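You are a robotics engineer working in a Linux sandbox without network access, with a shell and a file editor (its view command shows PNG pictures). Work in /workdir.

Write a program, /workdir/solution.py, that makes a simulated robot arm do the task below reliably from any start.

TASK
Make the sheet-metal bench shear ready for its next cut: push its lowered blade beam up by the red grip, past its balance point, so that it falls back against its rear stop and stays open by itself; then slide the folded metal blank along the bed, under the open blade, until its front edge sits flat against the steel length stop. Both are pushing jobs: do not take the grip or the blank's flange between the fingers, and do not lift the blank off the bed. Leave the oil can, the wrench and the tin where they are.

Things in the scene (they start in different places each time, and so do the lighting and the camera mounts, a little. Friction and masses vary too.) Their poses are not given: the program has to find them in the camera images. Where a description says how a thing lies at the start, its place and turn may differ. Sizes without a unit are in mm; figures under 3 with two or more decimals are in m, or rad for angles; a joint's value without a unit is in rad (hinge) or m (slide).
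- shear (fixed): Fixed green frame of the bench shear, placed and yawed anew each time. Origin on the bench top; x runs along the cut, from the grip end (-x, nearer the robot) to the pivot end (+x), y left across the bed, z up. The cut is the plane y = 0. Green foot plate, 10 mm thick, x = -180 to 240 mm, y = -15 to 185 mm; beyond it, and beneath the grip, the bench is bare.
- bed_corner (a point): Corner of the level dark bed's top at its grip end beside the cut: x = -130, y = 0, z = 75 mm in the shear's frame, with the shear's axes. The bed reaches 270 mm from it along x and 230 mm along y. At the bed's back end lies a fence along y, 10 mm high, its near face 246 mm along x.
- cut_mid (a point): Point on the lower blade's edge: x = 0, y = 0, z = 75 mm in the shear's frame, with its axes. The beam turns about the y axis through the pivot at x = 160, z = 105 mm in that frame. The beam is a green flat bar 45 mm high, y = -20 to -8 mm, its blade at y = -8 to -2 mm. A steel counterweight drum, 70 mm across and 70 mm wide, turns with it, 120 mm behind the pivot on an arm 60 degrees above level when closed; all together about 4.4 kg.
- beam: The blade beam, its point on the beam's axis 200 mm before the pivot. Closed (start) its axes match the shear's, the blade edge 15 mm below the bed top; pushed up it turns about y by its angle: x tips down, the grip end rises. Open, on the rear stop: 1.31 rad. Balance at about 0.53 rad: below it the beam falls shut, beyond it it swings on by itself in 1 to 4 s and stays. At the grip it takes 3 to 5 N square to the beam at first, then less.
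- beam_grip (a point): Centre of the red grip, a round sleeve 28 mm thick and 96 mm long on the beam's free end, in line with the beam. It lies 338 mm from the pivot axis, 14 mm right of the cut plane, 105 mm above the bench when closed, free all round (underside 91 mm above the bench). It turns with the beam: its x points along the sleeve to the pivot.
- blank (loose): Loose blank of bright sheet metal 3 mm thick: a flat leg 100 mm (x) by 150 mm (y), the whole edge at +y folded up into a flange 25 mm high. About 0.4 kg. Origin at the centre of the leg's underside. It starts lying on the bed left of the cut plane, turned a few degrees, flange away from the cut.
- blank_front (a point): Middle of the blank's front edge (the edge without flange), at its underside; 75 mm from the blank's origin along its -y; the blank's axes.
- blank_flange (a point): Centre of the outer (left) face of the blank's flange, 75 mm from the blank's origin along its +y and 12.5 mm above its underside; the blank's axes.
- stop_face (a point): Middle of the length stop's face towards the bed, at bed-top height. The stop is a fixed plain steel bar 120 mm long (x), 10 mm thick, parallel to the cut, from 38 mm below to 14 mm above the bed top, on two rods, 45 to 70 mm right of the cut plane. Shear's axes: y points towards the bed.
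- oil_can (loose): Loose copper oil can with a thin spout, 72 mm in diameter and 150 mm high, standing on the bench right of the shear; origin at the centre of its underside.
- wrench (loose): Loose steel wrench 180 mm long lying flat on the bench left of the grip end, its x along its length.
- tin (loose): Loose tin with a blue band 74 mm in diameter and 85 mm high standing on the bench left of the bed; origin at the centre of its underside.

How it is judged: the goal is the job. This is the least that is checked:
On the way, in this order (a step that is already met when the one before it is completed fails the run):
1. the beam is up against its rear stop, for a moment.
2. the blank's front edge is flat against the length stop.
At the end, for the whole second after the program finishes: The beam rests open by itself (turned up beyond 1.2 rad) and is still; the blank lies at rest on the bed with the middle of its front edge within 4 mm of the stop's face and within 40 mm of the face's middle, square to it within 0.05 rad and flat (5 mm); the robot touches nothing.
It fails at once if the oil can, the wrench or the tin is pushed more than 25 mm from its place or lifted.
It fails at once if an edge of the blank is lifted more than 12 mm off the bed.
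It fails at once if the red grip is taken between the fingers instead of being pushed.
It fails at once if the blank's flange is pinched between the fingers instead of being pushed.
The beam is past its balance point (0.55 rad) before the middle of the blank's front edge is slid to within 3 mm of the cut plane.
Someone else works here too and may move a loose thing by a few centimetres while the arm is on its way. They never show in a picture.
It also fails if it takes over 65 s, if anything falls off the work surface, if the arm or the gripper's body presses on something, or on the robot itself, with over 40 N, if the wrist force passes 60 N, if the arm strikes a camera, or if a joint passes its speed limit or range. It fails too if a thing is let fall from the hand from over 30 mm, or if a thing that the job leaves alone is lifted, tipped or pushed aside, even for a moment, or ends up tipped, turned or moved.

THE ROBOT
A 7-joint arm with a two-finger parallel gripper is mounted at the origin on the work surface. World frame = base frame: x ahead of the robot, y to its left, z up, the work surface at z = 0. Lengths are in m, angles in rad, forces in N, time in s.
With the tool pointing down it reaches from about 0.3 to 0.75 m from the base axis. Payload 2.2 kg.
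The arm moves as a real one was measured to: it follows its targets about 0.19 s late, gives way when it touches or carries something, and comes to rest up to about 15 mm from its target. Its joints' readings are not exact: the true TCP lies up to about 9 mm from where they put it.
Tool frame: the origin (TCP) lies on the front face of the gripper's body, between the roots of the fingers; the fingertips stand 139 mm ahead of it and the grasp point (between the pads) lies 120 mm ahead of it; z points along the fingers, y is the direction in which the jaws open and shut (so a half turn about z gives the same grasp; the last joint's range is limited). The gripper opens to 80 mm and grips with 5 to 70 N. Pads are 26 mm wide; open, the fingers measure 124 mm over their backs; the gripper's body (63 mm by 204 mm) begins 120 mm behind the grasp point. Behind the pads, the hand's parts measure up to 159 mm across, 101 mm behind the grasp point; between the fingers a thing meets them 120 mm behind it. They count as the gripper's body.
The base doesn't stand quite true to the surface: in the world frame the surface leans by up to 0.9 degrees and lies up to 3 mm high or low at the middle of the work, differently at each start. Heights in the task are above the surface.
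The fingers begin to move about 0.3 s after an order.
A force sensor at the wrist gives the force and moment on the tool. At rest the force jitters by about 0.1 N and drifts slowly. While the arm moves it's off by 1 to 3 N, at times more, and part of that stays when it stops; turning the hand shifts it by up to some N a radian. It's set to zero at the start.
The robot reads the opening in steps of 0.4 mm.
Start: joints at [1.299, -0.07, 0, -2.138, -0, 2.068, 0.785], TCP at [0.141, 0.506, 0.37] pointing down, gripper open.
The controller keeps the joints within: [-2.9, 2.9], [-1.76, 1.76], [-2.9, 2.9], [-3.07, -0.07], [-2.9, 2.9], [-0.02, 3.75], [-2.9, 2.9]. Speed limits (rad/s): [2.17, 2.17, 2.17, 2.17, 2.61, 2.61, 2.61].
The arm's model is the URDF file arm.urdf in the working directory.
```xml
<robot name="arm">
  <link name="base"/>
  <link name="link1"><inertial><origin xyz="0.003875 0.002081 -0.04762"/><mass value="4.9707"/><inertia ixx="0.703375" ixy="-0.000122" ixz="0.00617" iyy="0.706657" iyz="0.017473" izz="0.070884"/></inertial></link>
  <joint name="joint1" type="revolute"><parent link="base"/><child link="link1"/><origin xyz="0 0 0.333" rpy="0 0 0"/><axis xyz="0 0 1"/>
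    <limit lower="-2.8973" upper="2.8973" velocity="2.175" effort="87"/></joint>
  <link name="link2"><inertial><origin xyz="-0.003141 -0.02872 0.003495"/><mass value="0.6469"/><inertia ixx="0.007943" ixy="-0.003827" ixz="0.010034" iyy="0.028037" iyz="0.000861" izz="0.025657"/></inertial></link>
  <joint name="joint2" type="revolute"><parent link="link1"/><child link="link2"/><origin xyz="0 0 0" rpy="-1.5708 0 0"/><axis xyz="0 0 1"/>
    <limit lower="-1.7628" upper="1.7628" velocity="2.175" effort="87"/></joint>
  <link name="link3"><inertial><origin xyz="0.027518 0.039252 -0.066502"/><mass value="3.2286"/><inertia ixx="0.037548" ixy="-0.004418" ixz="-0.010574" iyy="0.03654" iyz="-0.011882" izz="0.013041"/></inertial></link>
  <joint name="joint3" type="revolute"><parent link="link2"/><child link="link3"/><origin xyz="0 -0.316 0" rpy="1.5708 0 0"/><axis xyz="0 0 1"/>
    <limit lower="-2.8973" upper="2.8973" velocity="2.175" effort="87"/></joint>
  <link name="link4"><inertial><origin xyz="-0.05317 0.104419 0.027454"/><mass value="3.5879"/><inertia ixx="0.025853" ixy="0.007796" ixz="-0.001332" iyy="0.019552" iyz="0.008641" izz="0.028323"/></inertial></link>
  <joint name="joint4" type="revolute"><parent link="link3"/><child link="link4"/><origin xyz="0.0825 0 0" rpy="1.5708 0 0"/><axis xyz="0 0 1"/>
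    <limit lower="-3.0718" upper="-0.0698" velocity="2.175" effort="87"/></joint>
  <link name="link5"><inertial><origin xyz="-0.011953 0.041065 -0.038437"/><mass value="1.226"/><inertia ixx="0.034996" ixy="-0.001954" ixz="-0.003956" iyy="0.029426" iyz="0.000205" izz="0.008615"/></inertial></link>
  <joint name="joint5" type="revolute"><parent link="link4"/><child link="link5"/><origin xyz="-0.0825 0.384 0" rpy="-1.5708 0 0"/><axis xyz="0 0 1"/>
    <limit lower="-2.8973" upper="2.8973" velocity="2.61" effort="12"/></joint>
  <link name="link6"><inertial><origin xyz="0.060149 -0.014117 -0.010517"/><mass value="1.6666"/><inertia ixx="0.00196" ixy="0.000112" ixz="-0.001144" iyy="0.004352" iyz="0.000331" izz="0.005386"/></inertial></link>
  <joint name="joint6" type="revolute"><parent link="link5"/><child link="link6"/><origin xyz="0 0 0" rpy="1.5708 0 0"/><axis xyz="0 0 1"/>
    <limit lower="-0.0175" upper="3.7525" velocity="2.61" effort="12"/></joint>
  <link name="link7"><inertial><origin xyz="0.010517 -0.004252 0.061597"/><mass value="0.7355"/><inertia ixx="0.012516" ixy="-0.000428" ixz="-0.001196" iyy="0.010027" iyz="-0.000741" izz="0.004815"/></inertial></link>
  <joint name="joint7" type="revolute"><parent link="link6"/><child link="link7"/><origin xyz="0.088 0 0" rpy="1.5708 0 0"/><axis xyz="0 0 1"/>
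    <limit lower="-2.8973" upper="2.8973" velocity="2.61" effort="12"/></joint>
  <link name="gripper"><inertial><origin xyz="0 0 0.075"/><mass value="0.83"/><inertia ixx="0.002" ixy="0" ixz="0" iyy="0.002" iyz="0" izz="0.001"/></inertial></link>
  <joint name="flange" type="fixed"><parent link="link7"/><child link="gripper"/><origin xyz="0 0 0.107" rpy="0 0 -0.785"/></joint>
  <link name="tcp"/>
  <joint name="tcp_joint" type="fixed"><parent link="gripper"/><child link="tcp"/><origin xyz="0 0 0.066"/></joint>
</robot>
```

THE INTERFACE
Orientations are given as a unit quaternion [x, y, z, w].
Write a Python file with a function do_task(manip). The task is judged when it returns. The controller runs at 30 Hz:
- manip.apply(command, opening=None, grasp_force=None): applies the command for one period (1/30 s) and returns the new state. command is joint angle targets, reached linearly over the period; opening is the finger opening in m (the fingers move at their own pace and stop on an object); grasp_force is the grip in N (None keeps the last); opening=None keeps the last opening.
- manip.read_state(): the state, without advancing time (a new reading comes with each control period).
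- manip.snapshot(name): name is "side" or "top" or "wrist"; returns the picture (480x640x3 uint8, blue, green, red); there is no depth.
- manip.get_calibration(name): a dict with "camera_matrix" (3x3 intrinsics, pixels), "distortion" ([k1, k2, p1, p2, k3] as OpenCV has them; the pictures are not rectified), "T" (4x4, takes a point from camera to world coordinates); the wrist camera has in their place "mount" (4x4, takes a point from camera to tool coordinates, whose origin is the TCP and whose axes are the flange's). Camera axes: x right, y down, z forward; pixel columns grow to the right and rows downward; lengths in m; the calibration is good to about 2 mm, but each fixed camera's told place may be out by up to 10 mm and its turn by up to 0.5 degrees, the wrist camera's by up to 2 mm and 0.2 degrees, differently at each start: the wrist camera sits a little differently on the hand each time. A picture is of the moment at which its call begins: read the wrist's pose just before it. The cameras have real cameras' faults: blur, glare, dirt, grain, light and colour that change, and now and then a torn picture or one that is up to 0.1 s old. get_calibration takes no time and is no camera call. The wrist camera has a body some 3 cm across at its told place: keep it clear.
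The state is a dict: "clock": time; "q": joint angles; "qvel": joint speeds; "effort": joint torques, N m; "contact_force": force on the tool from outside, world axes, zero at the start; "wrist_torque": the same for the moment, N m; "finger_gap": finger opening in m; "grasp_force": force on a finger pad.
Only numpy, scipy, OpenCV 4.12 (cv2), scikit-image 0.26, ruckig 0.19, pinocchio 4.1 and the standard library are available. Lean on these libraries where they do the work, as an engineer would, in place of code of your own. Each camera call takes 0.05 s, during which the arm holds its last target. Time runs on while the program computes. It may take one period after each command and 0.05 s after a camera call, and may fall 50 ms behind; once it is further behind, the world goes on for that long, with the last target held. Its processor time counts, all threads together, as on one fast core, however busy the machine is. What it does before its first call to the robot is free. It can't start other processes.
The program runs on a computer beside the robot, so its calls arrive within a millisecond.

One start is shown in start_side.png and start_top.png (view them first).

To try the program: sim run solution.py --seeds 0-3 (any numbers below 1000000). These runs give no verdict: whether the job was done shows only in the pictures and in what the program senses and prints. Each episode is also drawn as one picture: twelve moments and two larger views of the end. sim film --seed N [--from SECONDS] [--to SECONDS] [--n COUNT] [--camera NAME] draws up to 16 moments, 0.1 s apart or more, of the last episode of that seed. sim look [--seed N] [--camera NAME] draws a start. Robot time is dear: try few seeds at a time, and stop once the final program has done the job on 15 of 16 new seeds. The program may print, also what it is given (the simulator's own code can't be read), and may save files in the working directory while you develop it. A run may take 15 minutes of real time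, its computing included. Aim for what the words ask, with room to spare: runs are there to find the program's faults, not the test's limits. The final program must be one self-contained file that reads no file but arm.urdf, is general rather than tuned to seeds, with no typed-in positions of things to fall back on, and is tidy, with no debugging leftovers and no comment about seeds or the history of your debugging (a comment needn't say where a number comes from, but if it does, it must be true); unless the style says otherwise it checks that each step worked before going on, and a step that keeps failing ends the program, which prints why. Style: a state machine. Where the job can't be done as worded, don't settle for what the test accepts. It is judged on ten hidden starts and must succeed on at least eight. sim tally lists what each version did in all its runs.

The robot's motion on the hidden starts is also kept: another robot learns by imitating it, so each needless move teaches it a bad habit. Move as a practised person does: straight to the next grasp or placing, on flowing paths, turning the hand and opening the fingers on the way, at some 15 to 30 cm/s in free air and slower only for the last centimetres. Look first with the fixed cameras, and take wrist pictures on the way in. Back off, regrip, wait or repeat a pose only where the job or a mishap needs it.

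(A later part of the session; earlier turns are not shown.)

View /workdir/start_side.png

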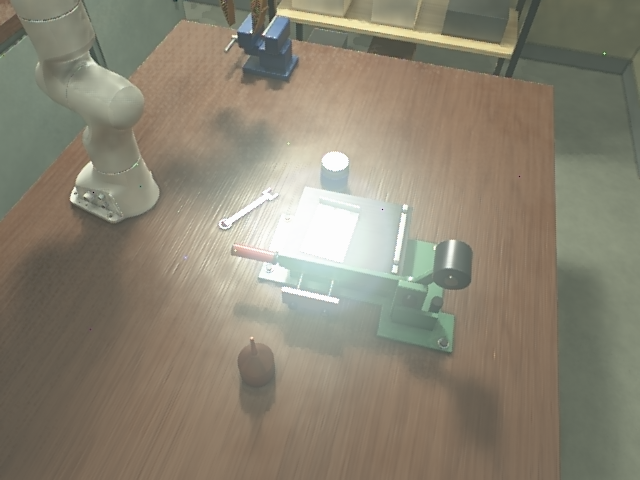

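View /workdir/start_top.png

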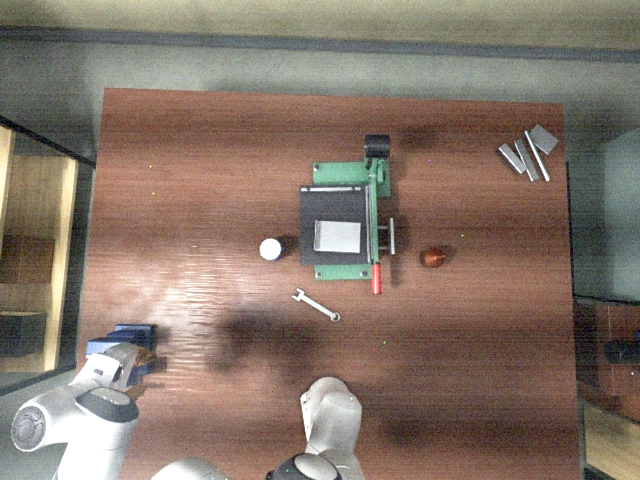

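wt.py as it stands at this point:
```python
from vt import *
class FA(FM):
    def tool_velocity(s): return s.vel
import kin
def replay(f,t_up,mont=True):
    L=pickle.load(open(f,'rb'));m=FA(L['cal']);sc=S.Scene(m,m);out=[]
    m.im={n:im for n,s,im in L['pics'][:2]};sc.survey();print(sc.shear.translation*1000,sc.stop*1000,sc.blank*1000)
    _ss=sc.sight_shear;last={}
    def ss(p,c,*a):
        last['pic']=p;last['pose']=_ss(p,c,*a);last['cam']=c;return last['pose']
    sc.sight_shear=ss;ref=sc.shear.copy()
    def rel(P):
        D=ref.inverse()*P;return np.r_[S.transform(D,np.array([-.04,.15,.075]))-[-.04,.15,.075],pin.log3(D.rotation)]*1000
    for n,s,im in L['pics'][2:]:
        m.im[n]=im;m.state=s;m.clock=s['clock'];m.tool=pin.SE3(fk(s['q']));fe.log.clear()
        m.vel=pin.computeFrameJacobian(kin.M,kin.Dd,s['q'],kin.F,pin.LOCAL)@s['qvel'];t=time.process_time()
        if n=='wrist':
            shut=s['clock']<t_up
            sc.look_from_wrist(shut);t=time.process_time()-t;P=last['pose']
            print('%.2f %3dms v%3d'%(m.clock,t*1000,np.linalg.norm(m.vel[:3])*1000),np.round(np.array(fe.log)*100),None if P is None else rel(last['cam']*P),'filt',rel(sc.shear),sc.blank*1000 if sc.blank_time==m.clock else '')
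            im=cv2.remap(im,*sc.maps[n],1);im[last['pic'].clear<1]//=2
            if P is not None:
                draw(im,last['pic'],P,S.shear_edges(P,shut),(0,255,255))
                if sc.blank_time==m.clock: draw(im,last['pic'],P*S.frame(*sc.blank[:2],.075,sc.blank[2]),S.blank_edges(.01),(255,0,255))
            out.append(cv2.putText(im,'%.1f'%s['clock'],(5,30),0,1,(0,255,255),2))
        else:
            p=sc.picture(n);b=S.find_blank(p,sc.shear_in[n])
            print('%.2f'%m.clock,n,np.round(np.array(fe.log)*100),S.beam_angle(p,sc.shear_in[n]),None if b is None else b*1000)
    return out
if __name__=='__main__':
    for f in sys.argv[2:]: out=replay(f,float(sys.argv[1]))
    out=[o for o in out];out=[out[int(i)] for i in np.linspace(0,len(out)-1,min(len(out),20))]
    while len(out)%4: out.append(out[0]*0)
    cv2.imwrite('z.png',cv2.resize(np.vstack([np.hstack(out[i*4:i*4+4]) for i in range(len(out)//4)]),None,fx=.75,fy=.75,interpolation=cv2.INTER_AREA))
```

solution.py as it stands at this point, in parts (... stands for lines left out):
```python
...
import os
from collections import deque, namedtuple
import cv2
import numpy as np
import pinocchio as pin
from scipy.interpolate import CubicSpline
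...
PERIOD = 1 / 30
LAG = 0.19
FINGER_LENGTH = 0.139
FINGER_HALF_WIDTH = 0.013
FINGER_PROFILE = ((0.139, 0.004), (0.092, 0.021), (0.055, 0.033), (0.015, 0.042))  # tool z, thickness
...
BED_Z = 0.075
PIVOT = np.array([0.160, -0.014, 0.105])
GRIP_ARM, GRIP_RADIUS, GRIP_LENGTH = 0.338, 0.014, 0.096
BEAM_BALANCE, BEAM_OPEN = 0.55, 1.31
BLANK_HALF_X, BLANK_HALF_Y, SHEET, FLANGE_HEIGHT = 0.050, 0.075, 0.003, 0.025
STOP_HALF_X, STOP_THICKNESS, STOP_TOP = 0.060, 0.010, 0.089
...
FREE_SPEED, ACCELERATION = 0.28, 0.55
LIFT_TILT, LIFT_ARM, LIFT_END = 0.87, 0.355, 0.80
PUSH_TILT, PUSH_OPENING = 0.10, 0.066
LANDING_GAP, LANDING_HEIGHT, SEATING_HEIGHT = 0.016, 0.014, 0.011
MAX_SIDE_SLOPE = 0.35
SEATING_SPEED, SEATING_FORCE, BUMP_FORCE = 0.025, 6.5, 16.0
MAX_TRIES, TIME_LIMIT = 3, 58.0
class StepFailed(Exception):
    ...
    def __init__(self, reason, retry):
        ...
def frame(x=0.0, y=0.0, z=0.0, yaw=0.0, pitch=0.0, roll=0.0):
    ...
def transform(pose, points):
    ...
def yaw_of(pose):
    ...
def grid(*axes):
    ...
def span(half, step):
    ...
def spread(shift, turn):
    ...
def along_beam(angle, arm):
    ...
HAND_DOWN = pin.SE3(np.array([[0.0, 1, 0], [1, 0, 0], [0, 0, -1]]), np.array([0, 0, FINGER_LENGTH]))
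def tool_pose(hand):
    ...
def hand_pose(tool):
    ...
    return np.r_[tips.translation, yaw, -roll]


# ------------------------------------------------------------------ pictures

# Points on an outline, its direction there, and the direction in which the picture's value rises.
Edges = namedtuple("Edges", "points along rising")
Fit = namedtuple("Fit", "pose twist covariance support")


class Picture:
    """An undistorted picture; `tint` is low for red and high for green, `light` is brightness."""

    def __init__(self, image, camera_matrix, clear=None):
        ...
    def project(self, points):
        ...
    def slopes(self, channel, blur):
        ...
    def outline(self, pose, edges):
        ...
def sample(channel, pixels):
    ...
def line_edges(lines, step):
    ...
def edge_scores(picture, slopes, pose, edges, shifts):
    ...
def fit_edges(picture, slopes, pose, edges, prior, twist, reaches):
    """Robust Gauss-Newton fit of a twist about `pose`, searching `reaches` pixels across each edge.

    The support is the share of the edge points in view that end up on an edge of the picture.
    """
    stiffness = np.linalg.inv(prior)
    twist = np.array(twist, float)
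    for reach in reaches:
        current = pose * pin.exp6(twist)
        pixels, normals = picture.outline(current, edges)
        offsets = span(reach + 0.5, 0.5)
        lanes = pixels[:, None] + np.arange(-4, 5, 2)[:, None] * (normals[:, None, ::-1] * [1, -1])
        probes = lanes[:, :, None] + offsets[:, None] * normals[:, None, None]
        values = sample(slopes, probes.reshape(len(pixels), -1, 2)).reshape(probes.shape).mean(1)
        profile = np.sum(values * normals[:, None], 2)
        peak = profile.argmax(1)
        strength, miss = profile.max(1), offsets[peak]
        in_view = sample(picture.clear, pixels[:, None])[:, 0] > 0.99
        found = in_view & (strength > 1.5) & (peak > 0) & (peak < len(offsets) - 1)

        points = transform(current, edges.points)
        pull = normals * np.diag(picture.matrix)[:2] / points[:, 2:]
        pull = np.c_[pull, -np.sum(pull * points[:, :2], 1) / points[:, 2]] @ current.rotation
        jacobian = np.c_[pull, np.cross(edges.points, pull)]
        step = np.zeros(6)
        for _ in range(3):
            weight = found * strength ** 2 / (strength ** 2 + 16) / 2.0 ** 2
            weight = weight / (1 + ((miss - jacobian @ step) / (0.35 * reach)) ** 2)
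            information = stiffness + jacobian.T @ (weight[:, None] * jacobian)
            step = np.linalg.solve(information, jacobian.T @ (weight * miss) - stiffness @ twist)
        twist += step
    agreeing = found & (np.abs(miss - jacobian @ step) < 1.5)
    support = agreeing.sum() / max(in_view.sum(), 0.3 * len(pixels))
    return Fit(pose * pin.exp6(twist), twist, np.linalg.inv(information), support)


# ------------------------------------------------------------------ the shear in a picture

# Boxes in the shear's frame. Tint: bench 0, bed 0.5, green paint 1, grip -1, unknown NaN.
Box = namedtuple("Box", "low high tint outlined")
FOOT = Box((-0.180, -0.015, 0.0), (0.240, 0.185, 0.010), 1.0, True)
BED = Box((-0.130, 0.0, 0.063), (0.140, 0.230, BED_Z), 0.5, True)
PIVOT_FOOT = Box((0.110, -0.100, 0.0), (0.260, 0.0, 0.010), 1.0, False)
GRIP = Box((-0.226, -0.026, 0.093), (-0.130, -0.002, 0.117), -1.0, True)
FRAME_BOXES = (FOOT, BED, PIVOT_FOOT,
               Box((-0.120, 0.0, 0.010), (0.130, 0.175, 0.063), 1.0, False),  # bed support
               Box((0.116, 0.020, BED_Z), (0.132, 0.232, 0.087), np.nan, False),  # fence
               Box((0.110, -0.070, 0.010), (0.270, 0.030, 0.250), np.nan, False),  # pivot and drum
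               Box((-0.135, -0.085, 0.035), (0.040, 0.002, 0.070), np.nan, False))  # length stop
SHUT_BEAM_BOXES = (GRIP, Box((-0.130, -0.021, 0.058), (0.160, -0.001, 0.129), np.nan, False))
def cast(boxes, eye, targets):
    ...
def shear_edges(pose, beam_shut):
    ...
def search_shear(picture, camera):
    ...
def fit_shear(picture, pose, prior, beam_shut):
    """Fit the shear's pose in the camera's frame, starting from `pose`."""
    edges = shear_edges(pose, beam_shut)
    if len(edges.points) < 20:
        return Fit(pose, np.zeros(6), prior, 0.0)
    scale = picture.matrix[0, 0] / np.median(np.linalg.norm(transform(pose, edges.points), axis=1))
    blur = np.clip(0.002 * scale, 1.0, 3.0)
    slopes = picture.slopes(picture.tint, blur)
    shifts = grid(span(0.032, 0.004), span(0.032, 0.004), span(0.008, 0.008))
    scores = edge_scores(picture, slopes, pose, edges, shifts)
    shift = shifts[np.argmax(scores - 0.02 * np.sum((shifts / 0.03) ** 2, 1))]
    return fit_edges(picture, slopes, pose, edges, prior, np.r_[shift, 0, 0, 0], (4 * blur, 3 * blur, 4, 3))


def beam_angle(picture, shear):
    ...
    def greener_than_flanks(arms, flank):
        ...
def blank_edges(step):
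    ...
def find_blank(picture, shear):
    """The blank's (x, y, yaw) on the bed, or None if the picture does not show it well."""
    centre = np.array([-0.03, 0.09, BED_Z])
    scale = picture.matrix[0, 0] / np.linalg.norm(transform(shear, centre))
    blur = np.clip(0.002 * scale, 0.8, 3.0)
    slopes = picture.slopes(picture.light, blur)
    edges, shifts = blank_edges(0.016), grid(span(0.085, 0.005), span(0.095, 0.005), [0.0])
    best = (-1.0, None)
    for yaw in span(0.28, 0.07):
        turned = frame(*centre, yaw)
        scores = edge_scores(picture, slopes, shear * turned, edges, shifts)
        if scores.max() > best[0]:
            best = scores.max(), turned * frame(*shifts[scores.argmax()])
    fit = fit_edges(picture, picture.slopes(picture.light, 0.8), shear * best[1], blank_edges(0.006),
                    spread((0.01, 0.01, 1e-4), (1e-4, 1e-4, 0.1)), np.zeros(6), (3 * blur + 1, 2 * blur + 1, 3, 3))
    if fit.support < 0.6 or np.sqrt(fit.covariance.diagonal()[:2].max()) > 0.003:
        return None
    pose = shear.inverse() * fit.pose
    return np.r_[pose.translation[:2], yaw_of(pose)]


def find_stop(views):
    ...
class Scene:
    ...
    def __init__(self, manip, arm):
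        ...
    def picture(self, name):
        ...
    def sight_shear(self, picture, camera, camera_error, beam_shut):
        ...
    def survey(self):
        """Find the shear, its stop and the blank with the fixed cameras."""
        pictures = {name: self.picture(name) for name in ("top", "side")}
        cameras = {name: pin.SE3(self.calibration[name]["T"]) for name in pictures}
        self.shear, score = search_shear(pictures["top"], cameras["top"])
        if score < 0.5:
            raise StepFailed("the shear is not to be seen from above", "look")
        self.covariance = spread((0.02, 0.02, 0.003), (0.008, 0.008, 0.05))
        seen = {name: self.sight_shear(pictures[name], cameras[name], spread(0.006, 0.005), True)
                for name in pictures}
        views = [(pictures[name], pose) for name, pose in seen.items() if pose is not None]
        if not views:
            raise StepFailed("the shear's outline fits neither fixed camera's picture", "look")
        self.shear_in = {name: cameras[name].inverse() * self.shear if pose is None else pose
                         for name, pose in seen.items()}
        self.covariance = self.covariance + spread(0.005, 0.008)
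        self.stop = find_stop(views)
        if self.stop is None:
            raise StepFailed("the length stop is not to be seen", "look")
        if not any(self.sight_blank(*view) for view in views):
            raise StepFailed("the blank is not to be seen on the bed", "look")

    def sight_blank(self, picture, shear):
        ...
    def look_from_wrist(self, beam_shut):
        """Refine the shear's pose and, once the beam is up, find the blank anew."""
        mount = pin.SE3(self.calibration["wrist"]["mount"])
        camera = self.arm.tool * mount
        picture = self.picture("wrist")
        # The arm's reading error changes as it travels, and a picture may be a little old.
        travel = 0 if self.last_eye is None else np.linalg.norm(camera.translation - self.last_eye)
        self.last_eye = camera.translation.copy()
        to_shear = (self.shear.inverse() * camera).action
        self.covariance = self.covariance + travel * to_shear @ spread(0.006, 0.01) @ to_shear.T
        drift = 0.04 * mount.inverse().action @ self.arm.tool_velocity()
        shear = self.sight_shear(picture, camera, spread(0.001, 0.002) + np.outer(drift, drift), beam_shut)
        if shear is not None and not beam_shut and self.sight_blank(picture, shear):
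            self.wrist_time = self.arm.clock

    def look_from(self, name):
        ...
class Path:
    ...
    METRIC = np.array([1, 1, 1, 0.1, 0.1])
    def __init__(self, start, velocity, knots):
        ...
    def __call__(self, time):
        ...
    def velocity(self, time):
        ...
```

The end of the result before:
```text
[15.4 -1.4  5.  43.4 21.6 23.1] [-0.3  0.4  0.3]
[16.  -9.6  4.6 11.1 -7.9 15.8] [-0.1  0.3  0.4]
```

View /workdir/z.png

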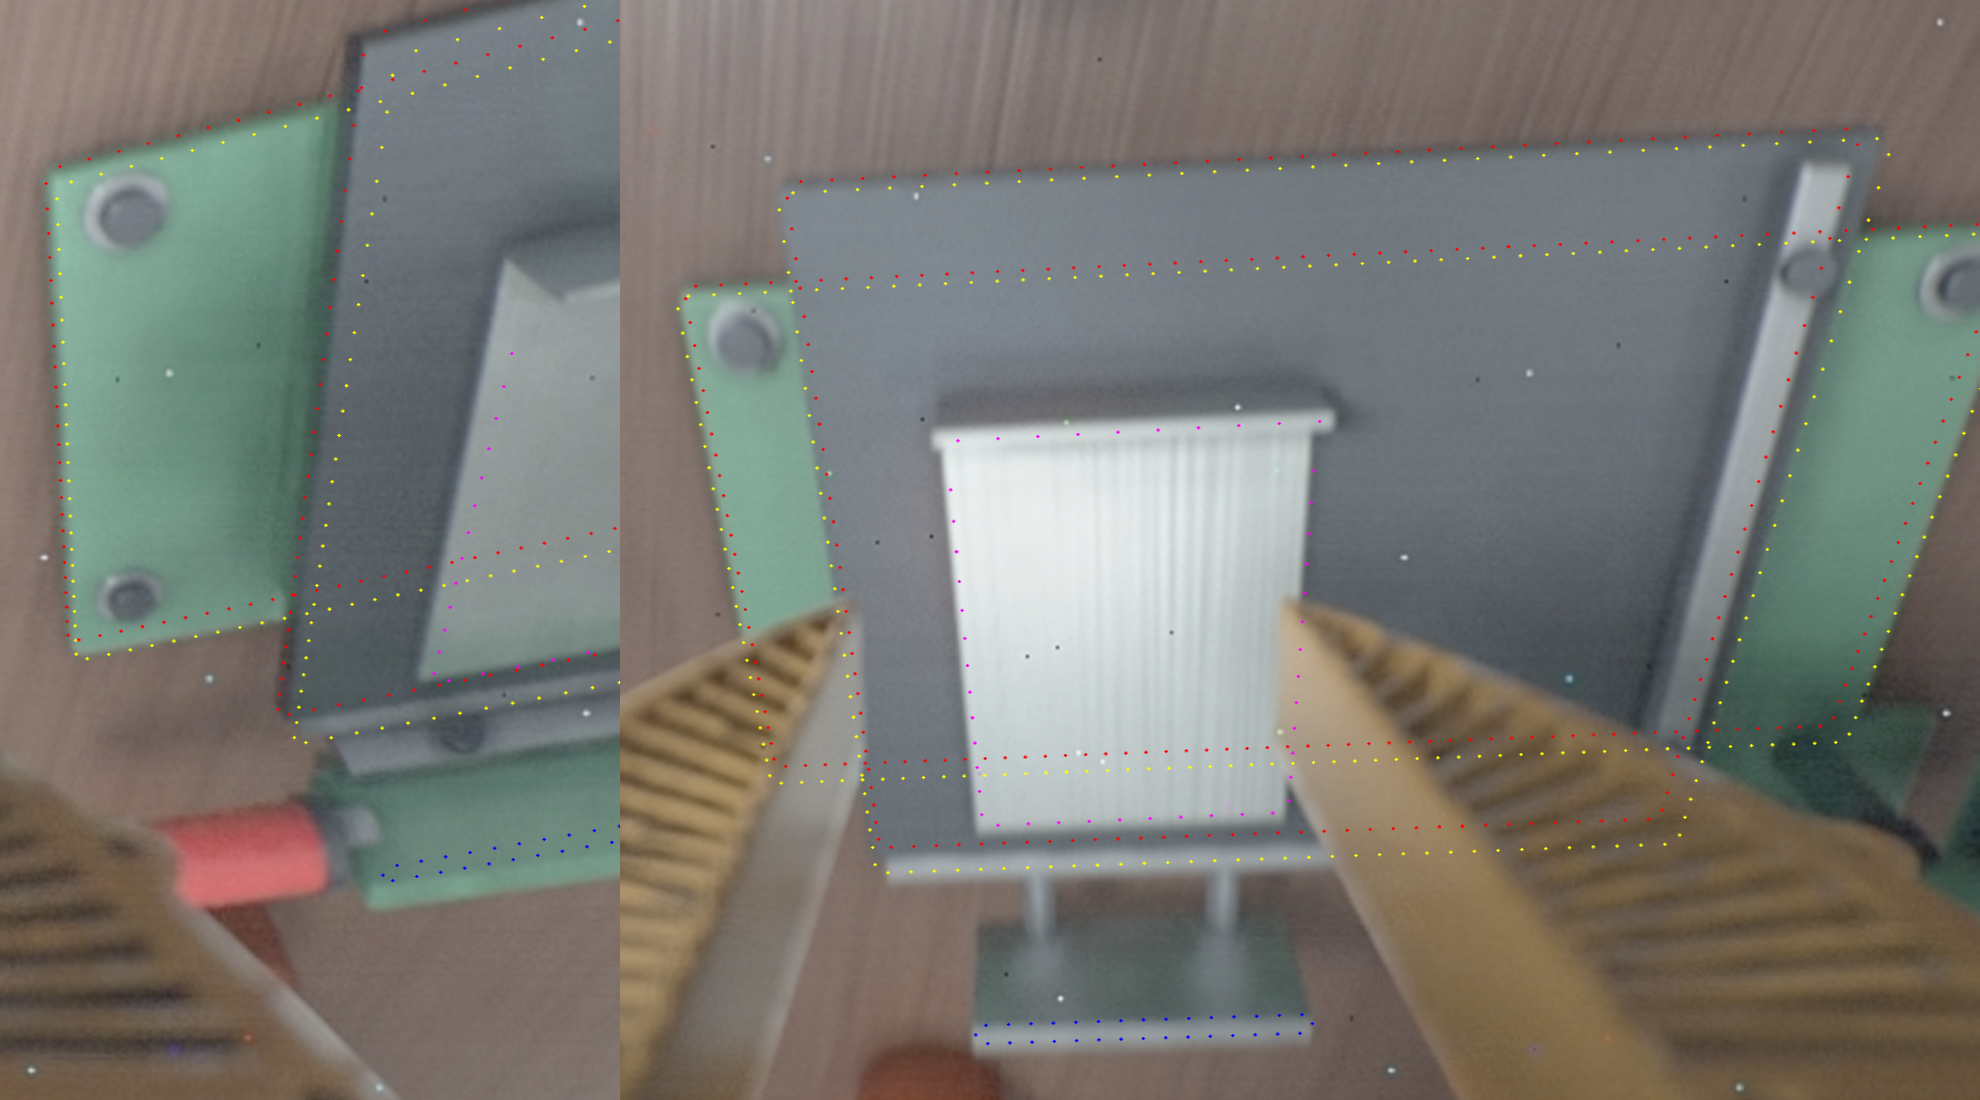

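```bash
cd /workdir; python - <<'E'
s=open('solution.py').read()
def rep(a,b):
    global s
    assert s.count(a)==1,a
    s=s.replace(a,b)
rep("BED = Box((-0.130, 0.0, 0.063), (0.140, 0.230, BED_Z), 0.5, True)","BED = Box((-0.130, 0.0, BED_Z - 0.001), (0.140, 0.230, BED_Z), 0.5, True)  # its sides mirror what is around")
rep("Box((-0.135, -0.085, 0.035), (0.040, 0.002, 0.070), np.nan, False))  # length stop","Box((-0.105, -0.080, 0.037), (0.025, -0.045, STOP_TOP), np.nan, False))  # length stop")
rep('"pose twist covariance support"','"pose twist covariance support agreeing"')
rep("np.linalg.inv(information), support)","np.linalg.inv(information), support, agreeing)")
rep("prior, 0.0)","prior, 0.0, None)")
rep('''    fit = fit_edges(picture, picture.slopes(picture.light, 0.8), shear * best[1], blank_edges(0.006),
''','''    edges = blank_edges(0.006)
    fit = fit_edges(picture, picture.slopes(picture.light, 0.8), shear * best[1], edges,
''')
rep('''    if fit.support < 0.6 or np.sqrt(fit.covariance.diagonal()[:2].max()) > 0.003:
''','''    both_sides_and_flange = (edges.rising[:, 0] > 0, edges.rising[:, 0] < 0, edges.rising[:, 1] < 0)
    if fit.support < 0.65 or min(fit.agreeing[part].mean() for part in both_sides_and_flange) < 0.25:
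''')
rep("self.covariance + spread(0.005, 0.008)","self.covariance + spread(0.008, 0.012)")
rep("spread(0.006, 0.01) @","spread(0.012, 0.015) @")
rep('''        """Refine the shear's pose and, once the beam is up, find the blank anew."""''','''        """Refine the shear's pose and, once the beam is up, find the blank anew; yields between the two."""''')
rep('''        if shear is not None and not beam_shut and self.sight_blank(picture, shear):
''','''        yield
        if shear is not None and not beam_shut and self.sight_blank(picture, shear):
''')
s+='''

class Arm:
    """Follows TCP poses, trimming out the offset that the soft arm keeps from its targets."""

    def __init__(self, manip):
        self.manip = manip
        self.model = pin.buildModelFromUrdf(os.path.join(os.path.dirname(os.path.abspath(__file__)), "arm.urdf"))
        self.data = self.model.createData()
        self.tcp = self.model.getFrameId("tcp")
        self.command = np.array(self.state["q"], float)
        self.trim = np.zeros(6)
        self.wanted = deque([(self.clock, self.tool)], maxlen=30)
        self.forces = deque([self.state["contact_force"]], maxlen=3)

    @property
    def state(self):
        return self.manip.read_state()

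    @property
    def clock(self):
        return self.state["clock"]

    @property
    def tool(self):
        return self.forward(self.state["q"])

    @property
    def force(self):
        return np.mean(self.forces, 0)

    def forward(self, q):
        pin.framesForwardKinematics(self.model, self.data, q)
        return self.data.oMf[self.tcp].copy()

    def jacobian(self, q):
        return pin.computeFrameJacobian(self.model, self.data, q, self.tcp, pin.LOCAL)

    def tool_velocity(self):
        state = self.state
        return self.jacobian(state["q"]) @ state["qvel"]

    def inverse(self, goal):
        """Joint targets for a TCP pose, close to the last ones and with the elbow up."""
        q = self.command.copy()
        for _ in range(3):
            jacobian = self.jacobian(q)
            solver = jacobian.T @ np.linalg.inv(jacobian @ jacobian.T + 1e-4 * np.eye(6))
            posture = np.zeros(7)
            posture[2] = -0.03 * q[2]
            q += posture + solver @ (pin.log6(self.forward(q).actInv(goal)).vector - jacobian @ posture)
        q = np.clip(q, self.model.lowerPositionLimit + 0.03, self.model.upperPositionLimit - 0.03)
        step = q - self.command
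        return self.command + step / max(1.0, np.max(np.abs(step) / (0.9 * PERIOD * self.model.velocityLimit)))

    def move(self, goal, opening=None, yielding=None):
        """One control period towards `goal`. Nothing is trimmed out along the direction `yielding`."""
        then = self.clock - LAG
        times = [time for time, _ in self.wanted]
        index = np.interp(then, times, np.arange(len(times)))
        due = pin.SE3.Interpolate(self.wanted[int(index)][1], self.wanted[int(np.ceil(index))][1], index % 1)
        tool = self.tool
        error = np.r_[due.translation - tool.translation, pin.log3(due.rotation @ tool.rotation.T)]
        if yielding is not None:
            error[:3] -= yielding * (yielding @ error[:3])
        limit = np.repeat([0.015, 0.07], 3)
        self.trim = np.clip(self.trim + 2.2 * PERIOD * error, -limit, limit)
        self.command = self.inverse(pin.SE3(pin.exp3(self.trim[3:]) @ goal.rotation, goal.translation + self.trim[:3]))
        state = self.manip.apply(self.command, opening, 10.0)
        self.wanted.append((state["clock"], goal))
        self.forces.append(state["contact_force"])


# ------------------------------------------------------------------ the job

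FINGER_AXIS = np.array([0, -np.sin(LIFT_TILT), -np.cos(LIFT_TILT)])
FINGER_TOP = np.array([0, -np.cos(LIFT_TILT), np.sin(LIFT_TILT)])


def under_grip(angle, below=0.0, back=0.0):
    """Hand pose with the grip lying on the slanted fingers, or `below` and `back` from there."""
    tips = (along_beam(angle, LIFT_ARM) - (GRIP_RADIUS + FINGER_HALF_WIDTH + below) * FINGER_TOP
            + (0.04 - back) * FINGER_AXIS)
    return np.r_[tips, 0.0, LIFT_TILT]


def behind_flange(blank, gap, height):
    """Hand pose with both fingertips `gap` behind the flange of a blank at (x, y, yaw)."""
    x, y, yaw = blank
    reach = BLANK_HALF_Y + FINGER_HALF_WIDTH + gap
    return np.array([x - reach * np.sin(yaw), y + reach * np.cos(yaw), BED_Z + height, yaw, PUSH_TILT])


class Job:
    """The state machine: each state is a method that returns the name of the next."""

    def __init__(self, manip):
        self.arm = Arm(manip)
        self.scene = Scene(manip, self.arm)
        self.shear = None  # follows the scene's estimate smoothly
        self.hand, self.velocity = None, np.zeros(5)
        self.opening = None
        self.seated = False

    def run(self):
        state, failures = "look", {}
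        while state != "done":
            try:
                state = getattr(self, state)()
            except StepFailed as failure:
                failures[state] = failures.get(state, 0) + 1
                print(f"{state} failed: {failure}")
                if failures[state] >= MAX_TRIES or self.arm.clock > TIME_LIMIT - 10:
                    print(f"Giving up: {failure}")
                    if self.hand is not None:
                        self.back_off()
                    return
                state = failure.retry
        print("The beam is open and the blank lies against the stop.")

    # -------------------------------------------------------------- moving

    def step(self, hand, pushing=False):
        """One control period towards a hand pose."""
        self.shear = pin.SE3.Interpolate(self.shear, self.scene.shear, 0.15)
        self.hand = hand
        self.arm.move(self.shear * tool_pose(hand), self.opening, self.shear.rotation[:, 1] if pushing else None)

    def follow(self, knots, pushing=False, shift=lambda: 0.0):
        """Move through (pose, speed) knots, yielding the time still to go after each period."""
        path, start = Path(self.hand, self.velocity, knots), self.arm.clock
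        time = 0.0
        while time < path.duration:
            time = self.arm.clock + PERIOD - start
            self.velocity = path.velocity(time)
            self.step(path(time) + shift(), pushing)
            yield max(path.duration - time, 0.0)

    def hold(self, duration):
        self.velocity = np.zeros(5)
        for _ in range(round(duration / PERIOD)):
            self.step(self.hand)

    def actual_hand(self):
        return hand_pose(self.scene.shear.inverse() * self.arm.tool)

    def guard(self, retry):
        """Give way and fail the step if the hand has run into something."""
        if np.linalg.norm(self.arm.force) > BUMP_FORCE:
            self.back_off()
            raise StepFailed("the hand ran into something", retry)

    def back_off(self):
        """Draw the hand back along the bed and up, clear of the blank or the grip."""
        self.velocity = np.zeros(5)
        here = self.hand = np.r_[self.hand[0], max(self.hand[1], self.actual_hand()[1]), self.hand[2:]]
        for _ in self.follow([(here + [0, 0.022, 0.008, 0, 0], 0.12), (here + [0, 0.045, 0.075, 0, 0], 0)]):
            pass

    # -------------------------------------------------------------- states

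    def look(self):
        self.scene.survey()
        self.shear = self.scene.shear.copy()
        self.hand = self.actual_hand()
        return "reach_grip"

    def reach_grip(self):
        """Shut the fingers and slant them in under the grip, looking with the wrist camera on the way."""
        self.opening = 0.0
        knots = [(under_grip(0, 0.02, 0.16), FREE_SPEED), (under_grip(0, 0.02, 0.08), 0.17), (under_grip(0, 0.017), 0)]
        looks = [2.0, 1.5, 1.0]
        for left in self.follow(knots):
            self.guard("reach_grip")
            if looks and left < looks[0]:
                looks.pop(0)
                list(self.scene.look_from_wrist(beam_shut=True))
        if self.arm.state["finger_gap"] > 0.005:
            self.back_off()
            raise StepFailed("the fingers did not shut", "reach_grip")
        return "lift_beam"

    def lift_beam(self):
        """Carry the grip along its arc until the beam is well past its balance."""
        knots = [(under_grip(angle), speed) for angle, speed in
                 ((0.02, 0.07), (0.15, 0.18), (0.35, 0.22), (0.6, 0.22), (LIFT_END, 0.14))]
        for _ in self.follow(knots):
            self.guard("reach_grip")
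        return "reach_blank"

    def reach_blank(self):
        """Open the fingers and set them down behind the flange, watching the beam and the blank."""
        scene, blank = self.scene, self.scene.blank
        landing = behind_flange(blank, LANDING_GAP, LANDING_HEIGHT)
        knots = [(landing + [0, -0.008, 0.075, 0, 0.03], 0.16), (landing + [0, 0.003, 0.03, 0, 0], 0.08), (landing, 0)]
        if self.hand[2] > landing[2] + 0.15:
            knots.insert(0, ((self.hand + knots[0][0]) / 2 + [0, 0.01, 0.035, 0, 0], FREE_SPEED))
        shift, rate = np.zeros(5), np.zeros(5)
        looks, next_look, looking = 0, self.arm.clock, None
        for left in self.follow(knots, shift=lambda: shift):
            self.guard("reach_blank")
            if self.hand[1] > 0.01:
                self.opening = PUSH_OPENING
            missing = behind_flange(scene.blank, LANDING_GAP, LANDING_HEIGHT) - landing - shift
            rate += (64 * missing - 16 * rate) * PERIOD
            shift += rate * PERIOD
            if left < 0.9 and np.linalg.norm(missing[:2]) > 0.012:
                return "hover"
            if looking is not None:
                looking = next(looking, None)
            elif self.arm.clock > next_look and 0.25 < left < 1.9:
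                looks, next_look = looks + 1, self.arm.clock + 0.22
                if looks % 3 == 1:
                    scene.look_from("side")
                else:
                    looking = scene.look_from_wrist(beam_shut=False)
                    next(looking)
        return "check_beam"

    def hover(self):
        """The blank was moved at the last moment: rise clear of it before coming down again."""
        above = behind_flange(self.scene.blank, LANDING_GAP, LANDING_HEIGHT + 0.11)
        for _ in self.follow([(np.r_[self.hand[:2], above[2] - 0.03, self.hand[3:]], 0.12), (above, 0)]):
            pass
        return "reach_blank"

    def check_beam(self):
        """Go on only once the beam is seen on its rear stop."""
        deadline = self.arm.clock + 3.0
        while self.scene.beam is None or self.scene.beam < BEAM_OPEN - 0.08:
            if self.arm.clock > deadline or (self.scene.beam is not None and self.scene.beam < 0.2):
                self.back_off()
                raise StepFailed("the beam is not seen to stay open", "reach_grip")
            self.hold(0.15)
            self.scene.look_from("side")
        return "push_blank"

    def push_blank(self):
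        """Slide the blank square and towards the stop's middle, until the stop pushes back."""
        (x, y, _), (stop_x, stop_y) = self.scene.blank, self.scene.stop
        travel = max(y - BLANK_HALF_Y - stop_y, 0.0)
        sideways = MAX_SIDE_SLOPE * max(travel - 0.012, 0.0)
        goal = (np.clip(stop_x, x - sideways, x + sideways), stop_y + BLANK_HALF_Y, 0.0)
        knots = [(behind_flange(self.scene.blank, 0.0, LANDING_HEIGHT), 0.05)] if travel > 0.03 else []
        near = behind_flange(goal, 0.008, SEATING_HEIGHT)
        if knots:
            knots.append(((knots[0][0] + near) / 2, 0.09))
        knots += [(near, SEATING_SPEED), (behind_flange(goal, -0.008, SEATING_HEIGHT), SEATING_SPEED),
                  (behind_flange(goal, -0.030, SEATING_HEIGHT), SEATING_SPEED)]
        unloaded = self.arm.force
        for _ in self.follow(knots, pushing=True):
            self.guard("reach_blank")
            resistance = (self.arm.force - unloaded) @ self.shear.rotation[:, 1]
            short = self.actual_hand()[1] - behind_flange(goal, 0.0, 0.0)[1]
            if resistance > SEATING_FORCE and short < 0.010:
                self.back_off()
                return "check_result"
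        self.back_off()
        self.scene.look_from("side")
        raise StepFailed("the blank did not meet the stop", "reach_blank")

    def check_result(self):
        """With the hand clear, see that the blank lies against the stop and the beam is still open."""
        scene, start = self.scene, self.arm.clock
        for _ in range(4):
            list(scene.look_from_wrist(beam_shut=False))
            self.hold(PERIOD)
            scene.look_from("side")
            self.hold(PERIOD)
            if scene.blank_time > start and scene.beam is not None:
                break
        else:
            raise StepFailed("the blank and the beam are not both to be seen", "check_result")
        x, y, yaw = scene.blank
        aside, gap = x + BLANK_HALF_Y * np.sin(yaw) - scene.stop[0], y - BLANK_HALF_Y - scene.stop[1]
        print(f"Blank seen {1e3 * gap:.1f} mm from the stop, {1e3 * aside:.0f} mm off its middle, "
              f"turned {yaw:.3f} rad; beam at {scene.beam:.2f} rad.")
        if scene.beam < BEAM_OPEN - 0.08:
            raise StepFailed("the beam is no longer open", "reach_grip")
        if gap > 0.005 or abs(yaw) > 0.035 or abs(aside) > 0.038:
            raise StepFailed("the blank does not lie flat against the stop", "reach_blank")
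        return "done"


def do_task(manip):
    Job(manip).run()
'''
open('solution.py','w').write(s)
E
sed -i 's/sc.look_from_wrist(shut);/list(sc.look_from_wrist(shut));/' wt.py
python vt.py;python wt.py 4.6 logs/15678.pkl logs/9077.pkl | grep -v None.filt | awk '$1<3.5 || ($1>7.5 && $1<10.3)'
```

```text
0 0.18 [ 96.4  86.6 100.  100.   82.1] [654.7  21.7   0.5] [ 6.5 -1.9  2.5] [-5.4  0.9 -0.5] stop [-37. -50.] [-39. -50.] [-33. -51.] blank [-42.7 117.9 -76. ] [-42.  117.4 -61. ] 0.0
1 0.17 [ 95.   83.1 100.  100.  100. ] [ 671.8 -116.    -0.7] [-1.6 -4.2  1.2] [ 3.8  2.1 -4.2] stop [-40. -60.] [-39. -59.] [-41. -60.] blank [-36.8 100.8   1.1] [-37.8 100.9   0.9] 0.02
2 0.14 [ 96.6  87.6 100.  100.   96.2] [ 577.3 -186.4   -0.5] [-2.1 -2.9  0.5] [ 1.8  2.8 -1.9] stop [-41. -54.] [-39. -53.] [-41. -55.] blank [-51.2 112.5 -56.4] [-53.3 109.8 -54.8] 0.02
3 0.13 [ 97.3  81.2 100.  100.  100. ] [588.7 144.2  -1.3] [-2.7  3.2  0.1] [ 3.6 -7.  -9.8] stop [-37. -62.] [-39. -60.] [-37. -64.] blank [-42.9  98.3   9.6] [-42.1  96.6   8.1] 0.0
4 0.16 [ 95.6  77.  100.  100.  100. ] [693.1 -55.6  -1.3] [-1.3 -1.4 -3.3] [ 0.2  0.1 -2.3] stop [-37. -62.] [-39. -62.] [-37. -63.] blank [-33.7 109.4  -2.4] [-32.5 109.3  -1.6] 0.02
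5 0.16 [ 92.1  70.9 100.  100.   46.2] [618.6 -46.7   0.1] [ 1.3 -0.3 -1.6] [-1.1  2.4  2.9] stop [-39. -60.] [-39. -60.] [ 11. -61.] blank [-58.5 119.9 -37.7] None None
6 0.16 [ 91.2  88.1 100.  100.   94.9] [681.6   7.2   0.4] [ 3.2 -4.3  2.8] [-0.6  3.2 -0.1] stop [-40. -51.] [-40. -50.] [-40. -51.] blank [-35.  106.1 -44.8] [-35.8 110.2 -35.5] 0.0
7 0.16 [ 95.8  74.7 100.  100.  100. ] [ 688.  -179.2   -0.1] [-3.3 -5.6  0.1] [ 4.6  5.1 -1. ] stop [-40. -55.] [-39. -55.] [-40. -55.] blank [-38.5 100.7  56.5] [-40.1 100.8  49.1] 0.02
8 0.16 [ 93.   93.3 100.  100.   98.7] [691.5   9.4   0.2] [1.4 2.4 2.1] [-1.2 -3.4 -4.1] stop [-39. -61.] [-40. -62.] [-39. -61.] blank [-56.1 108.  -36.7] [-56.7 109.1 -32.2] 0.0
9 0.15 [ 83.8  82.6 100.  100.   48.7] [ 625.8 -197.7   -0.1] [ 7.5 -0.8  0.3] [-7.4  0.3 -1.5] stop [-39. -48.] [-40. -47.] [-38. -49.] blank [-57.5 108.  -73.1] None 0.0
10 0.18 [ 98.3  82.4 100.  100.  100. ] [ 658.  -158.8   -0.1] [-0.1 -5.3 -2.6] [-1.3  6.7  3.7] stop [-40. -68.] [-39. -67.] [-40. -68.] blank [-46.1 118.7 -29.2] [-47.7 118.2 -21.1] 0.04
11 0.17 [ 98.2  93.2 100.  100.  100. ] [ 669.3 -122.8    0.3] [-6.4  0.3  0.5] [7.9 0.7 0.1] stop [-40. -47.] [-39. -47.] [-41. -47.] blank [-31.4 110.6  -0.4] [-31.8 111.8   7.2] None
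1.33  29ms v166 [75.] [ 17.7 -12.2  -2.3   2.2  -1.3   5.9] filt [15.7 -8.4 -2.4  8.  -3.4  1.8] 
1.75  29ms v166 [77.] [ 17.6 -12.1  -2.6  -4.2   0.7   7.9] filt [16.  -8.3 -2.4  2.7 -1.3  3.5] 
2.17  30ms v149 [76.] [ 16.5 -11.2  -2.7  -9.8   2.7  10.9] filt [15.1 -7.9 -1.3 -0.9  0.6  6.2] 
2.58  35ms v142 [78.] [ 14.7 -10.9  -1.8  -5.2   1.6  12.2] filt [14.2 -9.2 -0.6 -0.2  0.6 10.1] 
3.00  30ms v135 [79.] [ 14.5 -15.5 -10.  -18.2   3.8  18.8] filt [ 12.9 -11.4  -4.1  -3.5   0.4  10.8] 
3.42  32ms v128 [89.] [ 13.1 -17.1  -9.  -13.6   0.9  17.1] filt [ 12.5 -14.2  -5.3  -8.1   0.4  14.4] 
7.62  59ms v132 [84. 58.] [ 13.1 -16.   -1.3  -2.9  -2.3  14.4] filt [ 13.1 -15.3  -1.4  -1.7  -2.2  14.4] 
7.70 top [83.] None [-41.4  98.  -23. ]
8.05  57ms v130 [65. 78.] [13.8 -8.5  6.2 -6.6 -7.2 15.6] filt [13.8 -8.6  6.  -6.4 -7.1 15.7] [-44.6  99.9   5.9]
8.13 side [100.] 1.32 [-42.3  95.9  11. ]
8.45  57ms v124 [79. 73.] [ 13.1  -9.1   5.5 -15.1  -5.2  15.5] filt [ 13.5  -7.7   4.4 -11.3  -5.6  15.6] [-44.4  98.    3.7]
8.53 top [100.] 1.22 [-42.9  98.7   7.9]
8.85  61ms v112 [ 90. 100.] [ 12.7  -9.4   6.4 -20.7  -4.1  14.1] filt [ 13.1  -7.9   4.3 -16.2  -4.3  14.5] [-44.6  98.    4.6]
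8.93 side [94.] 1.32 [-42.5  95.4  10.9]
9.28  62ms v 80 [ 90. 100.] [ 12.4  -9.    5.9 -17.5  -4.8  13.7] filt [ 12.5  -8.8   5.1 -17.2  -4.6  14. ] [-44.7  97.9   5.9]
9.37 top [100.] 1.22 [-42.4  98.5   3.7]
9.68  64ms v 38 [ 96. 100.] [ 12.5  -8.8   5.4 -17.5  -5.1  13.3] filt [ 12.5  -8.8   5.3 -17.5  -4.9  13.5] [-45.   97.9   5.8]
9.77 side [97.] 1.36 [-42.6  95.2   5.5]
10.08  62ms v  1 [ 93. 100.] [ 12.7  -8.6   5.4 -18.1  -5.   13.3] filt [ 12.6  -8.7   5.4 -18.1  -5.   13.4] [-45.4  97.9   4.7]
10.17 top [100.] 1.22 [-42.4  98.4   4.8]
1.33  26ms v270 [58.] [18.5  1.  -2.   9.  -1.9  1.8] filt [17.4  2.3 -2.2 10.3 -2.2  0.8] 
1.75  30ms v280 [80.] [ 23.5 -11.5 -13.5  -9.9 -12.1   1.2] filt [ 19.4  -3.7 -13.9  -0.8 -14.   -2.7] 
2.17  30ms v244 [67.] [ 22.  -10.  -13.3 -18.8 -18.1  -1. ] filt [ 19.5  -3.1 -13.1  -8.1 -20.1  -4.3] 
2.58  35ms v231 [70.] [ 15.3  -1.4  -2.8  -6.4 -22.1   0.9] filt [ 17.1  -4.8  -4.6 -11.6 -21.6   2.8] 
3.00  29ms v189 [77.] [ 14.5  -7.9 -11.9 -15.4 -19.4   6.1] filt [ 13.2  -4.5  -9.   -9.4 -21.1   2.9] 
3.42  25ms v152 [82.] [ 11.6  -6.3 -10.6 -10.4 -20.2   6. ] filt [ 11.4  -5.2  -9.6  -9.1 -20.4   5.5] 
7.62  67ms v132 [89. 70.] [  7.2  -8.2  -8.9 -14.  -15.8   8.6] filt [  7.2  -4.7  -9.3  -8.2 -15.1   8.3] 
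7.70 top [51.] None None
8.05  61ms v126 [85. 78.] [  8.7  -3.9   2.4 -10.5 -26.9  11.1] filt [  8.7  -1.4   1.2  -5.2 -26.4  11.1] [-37.4 108.4   6.6]
8.13 side [100.] 1.32 [-37.8  99.9   0.3]
8.45  62ms v125 [83. 77.] [  8.7   2.1   3.2 -18.7 -26.4  11.7] filt [  9.1   4.4   1.4 -12.5 -26.1  11.7] [-38.2 100.2  -2.9]
8.53 top [82.] None None
8.85  62ms v112 [ 96. 100.] [  9.2   2.    7.4 -24.7 -28.8  10.9] filt [  9.4   5.3   2.8 -15.3 -27.9  11. ] [-39.2 100.3  -1.7]
8.93 side [100.] 1.32 [-37.8  99.9  -0.5]
9.28  62ms v 78 [ 94. 100.] [  8.7   1.9   6.2 -19.9 -28.4  11.4] filt [  8.7   2.4   5.  -19.2 -28.2  11.4] [-39.  100.6   1.4]
9.37 top [96.] None [-36.9  98.6   6.9]
9.68  60ms v 40 [ 97. 100.] [  8.3   2.    5.3 -19.3 -28.6  12.1] filt [  8.4   2.    5.2 -19.2 -28.6  12. ] [-38.8 100.2  -0.9]
9.77 side [100.] 1.32 [-37.7  99.9  -1.5]
10.08  61ms v  1 [ 93. 100.] [  7.9   2.1   5.2 -19.5 -29.2  12.2] filt [  8.1   2.1   5.1 -19.5 -29.2  12.2] [-38.6 100.2   0.1]
10.17 top [100.] None [-36.8 100.3   2.2]
```

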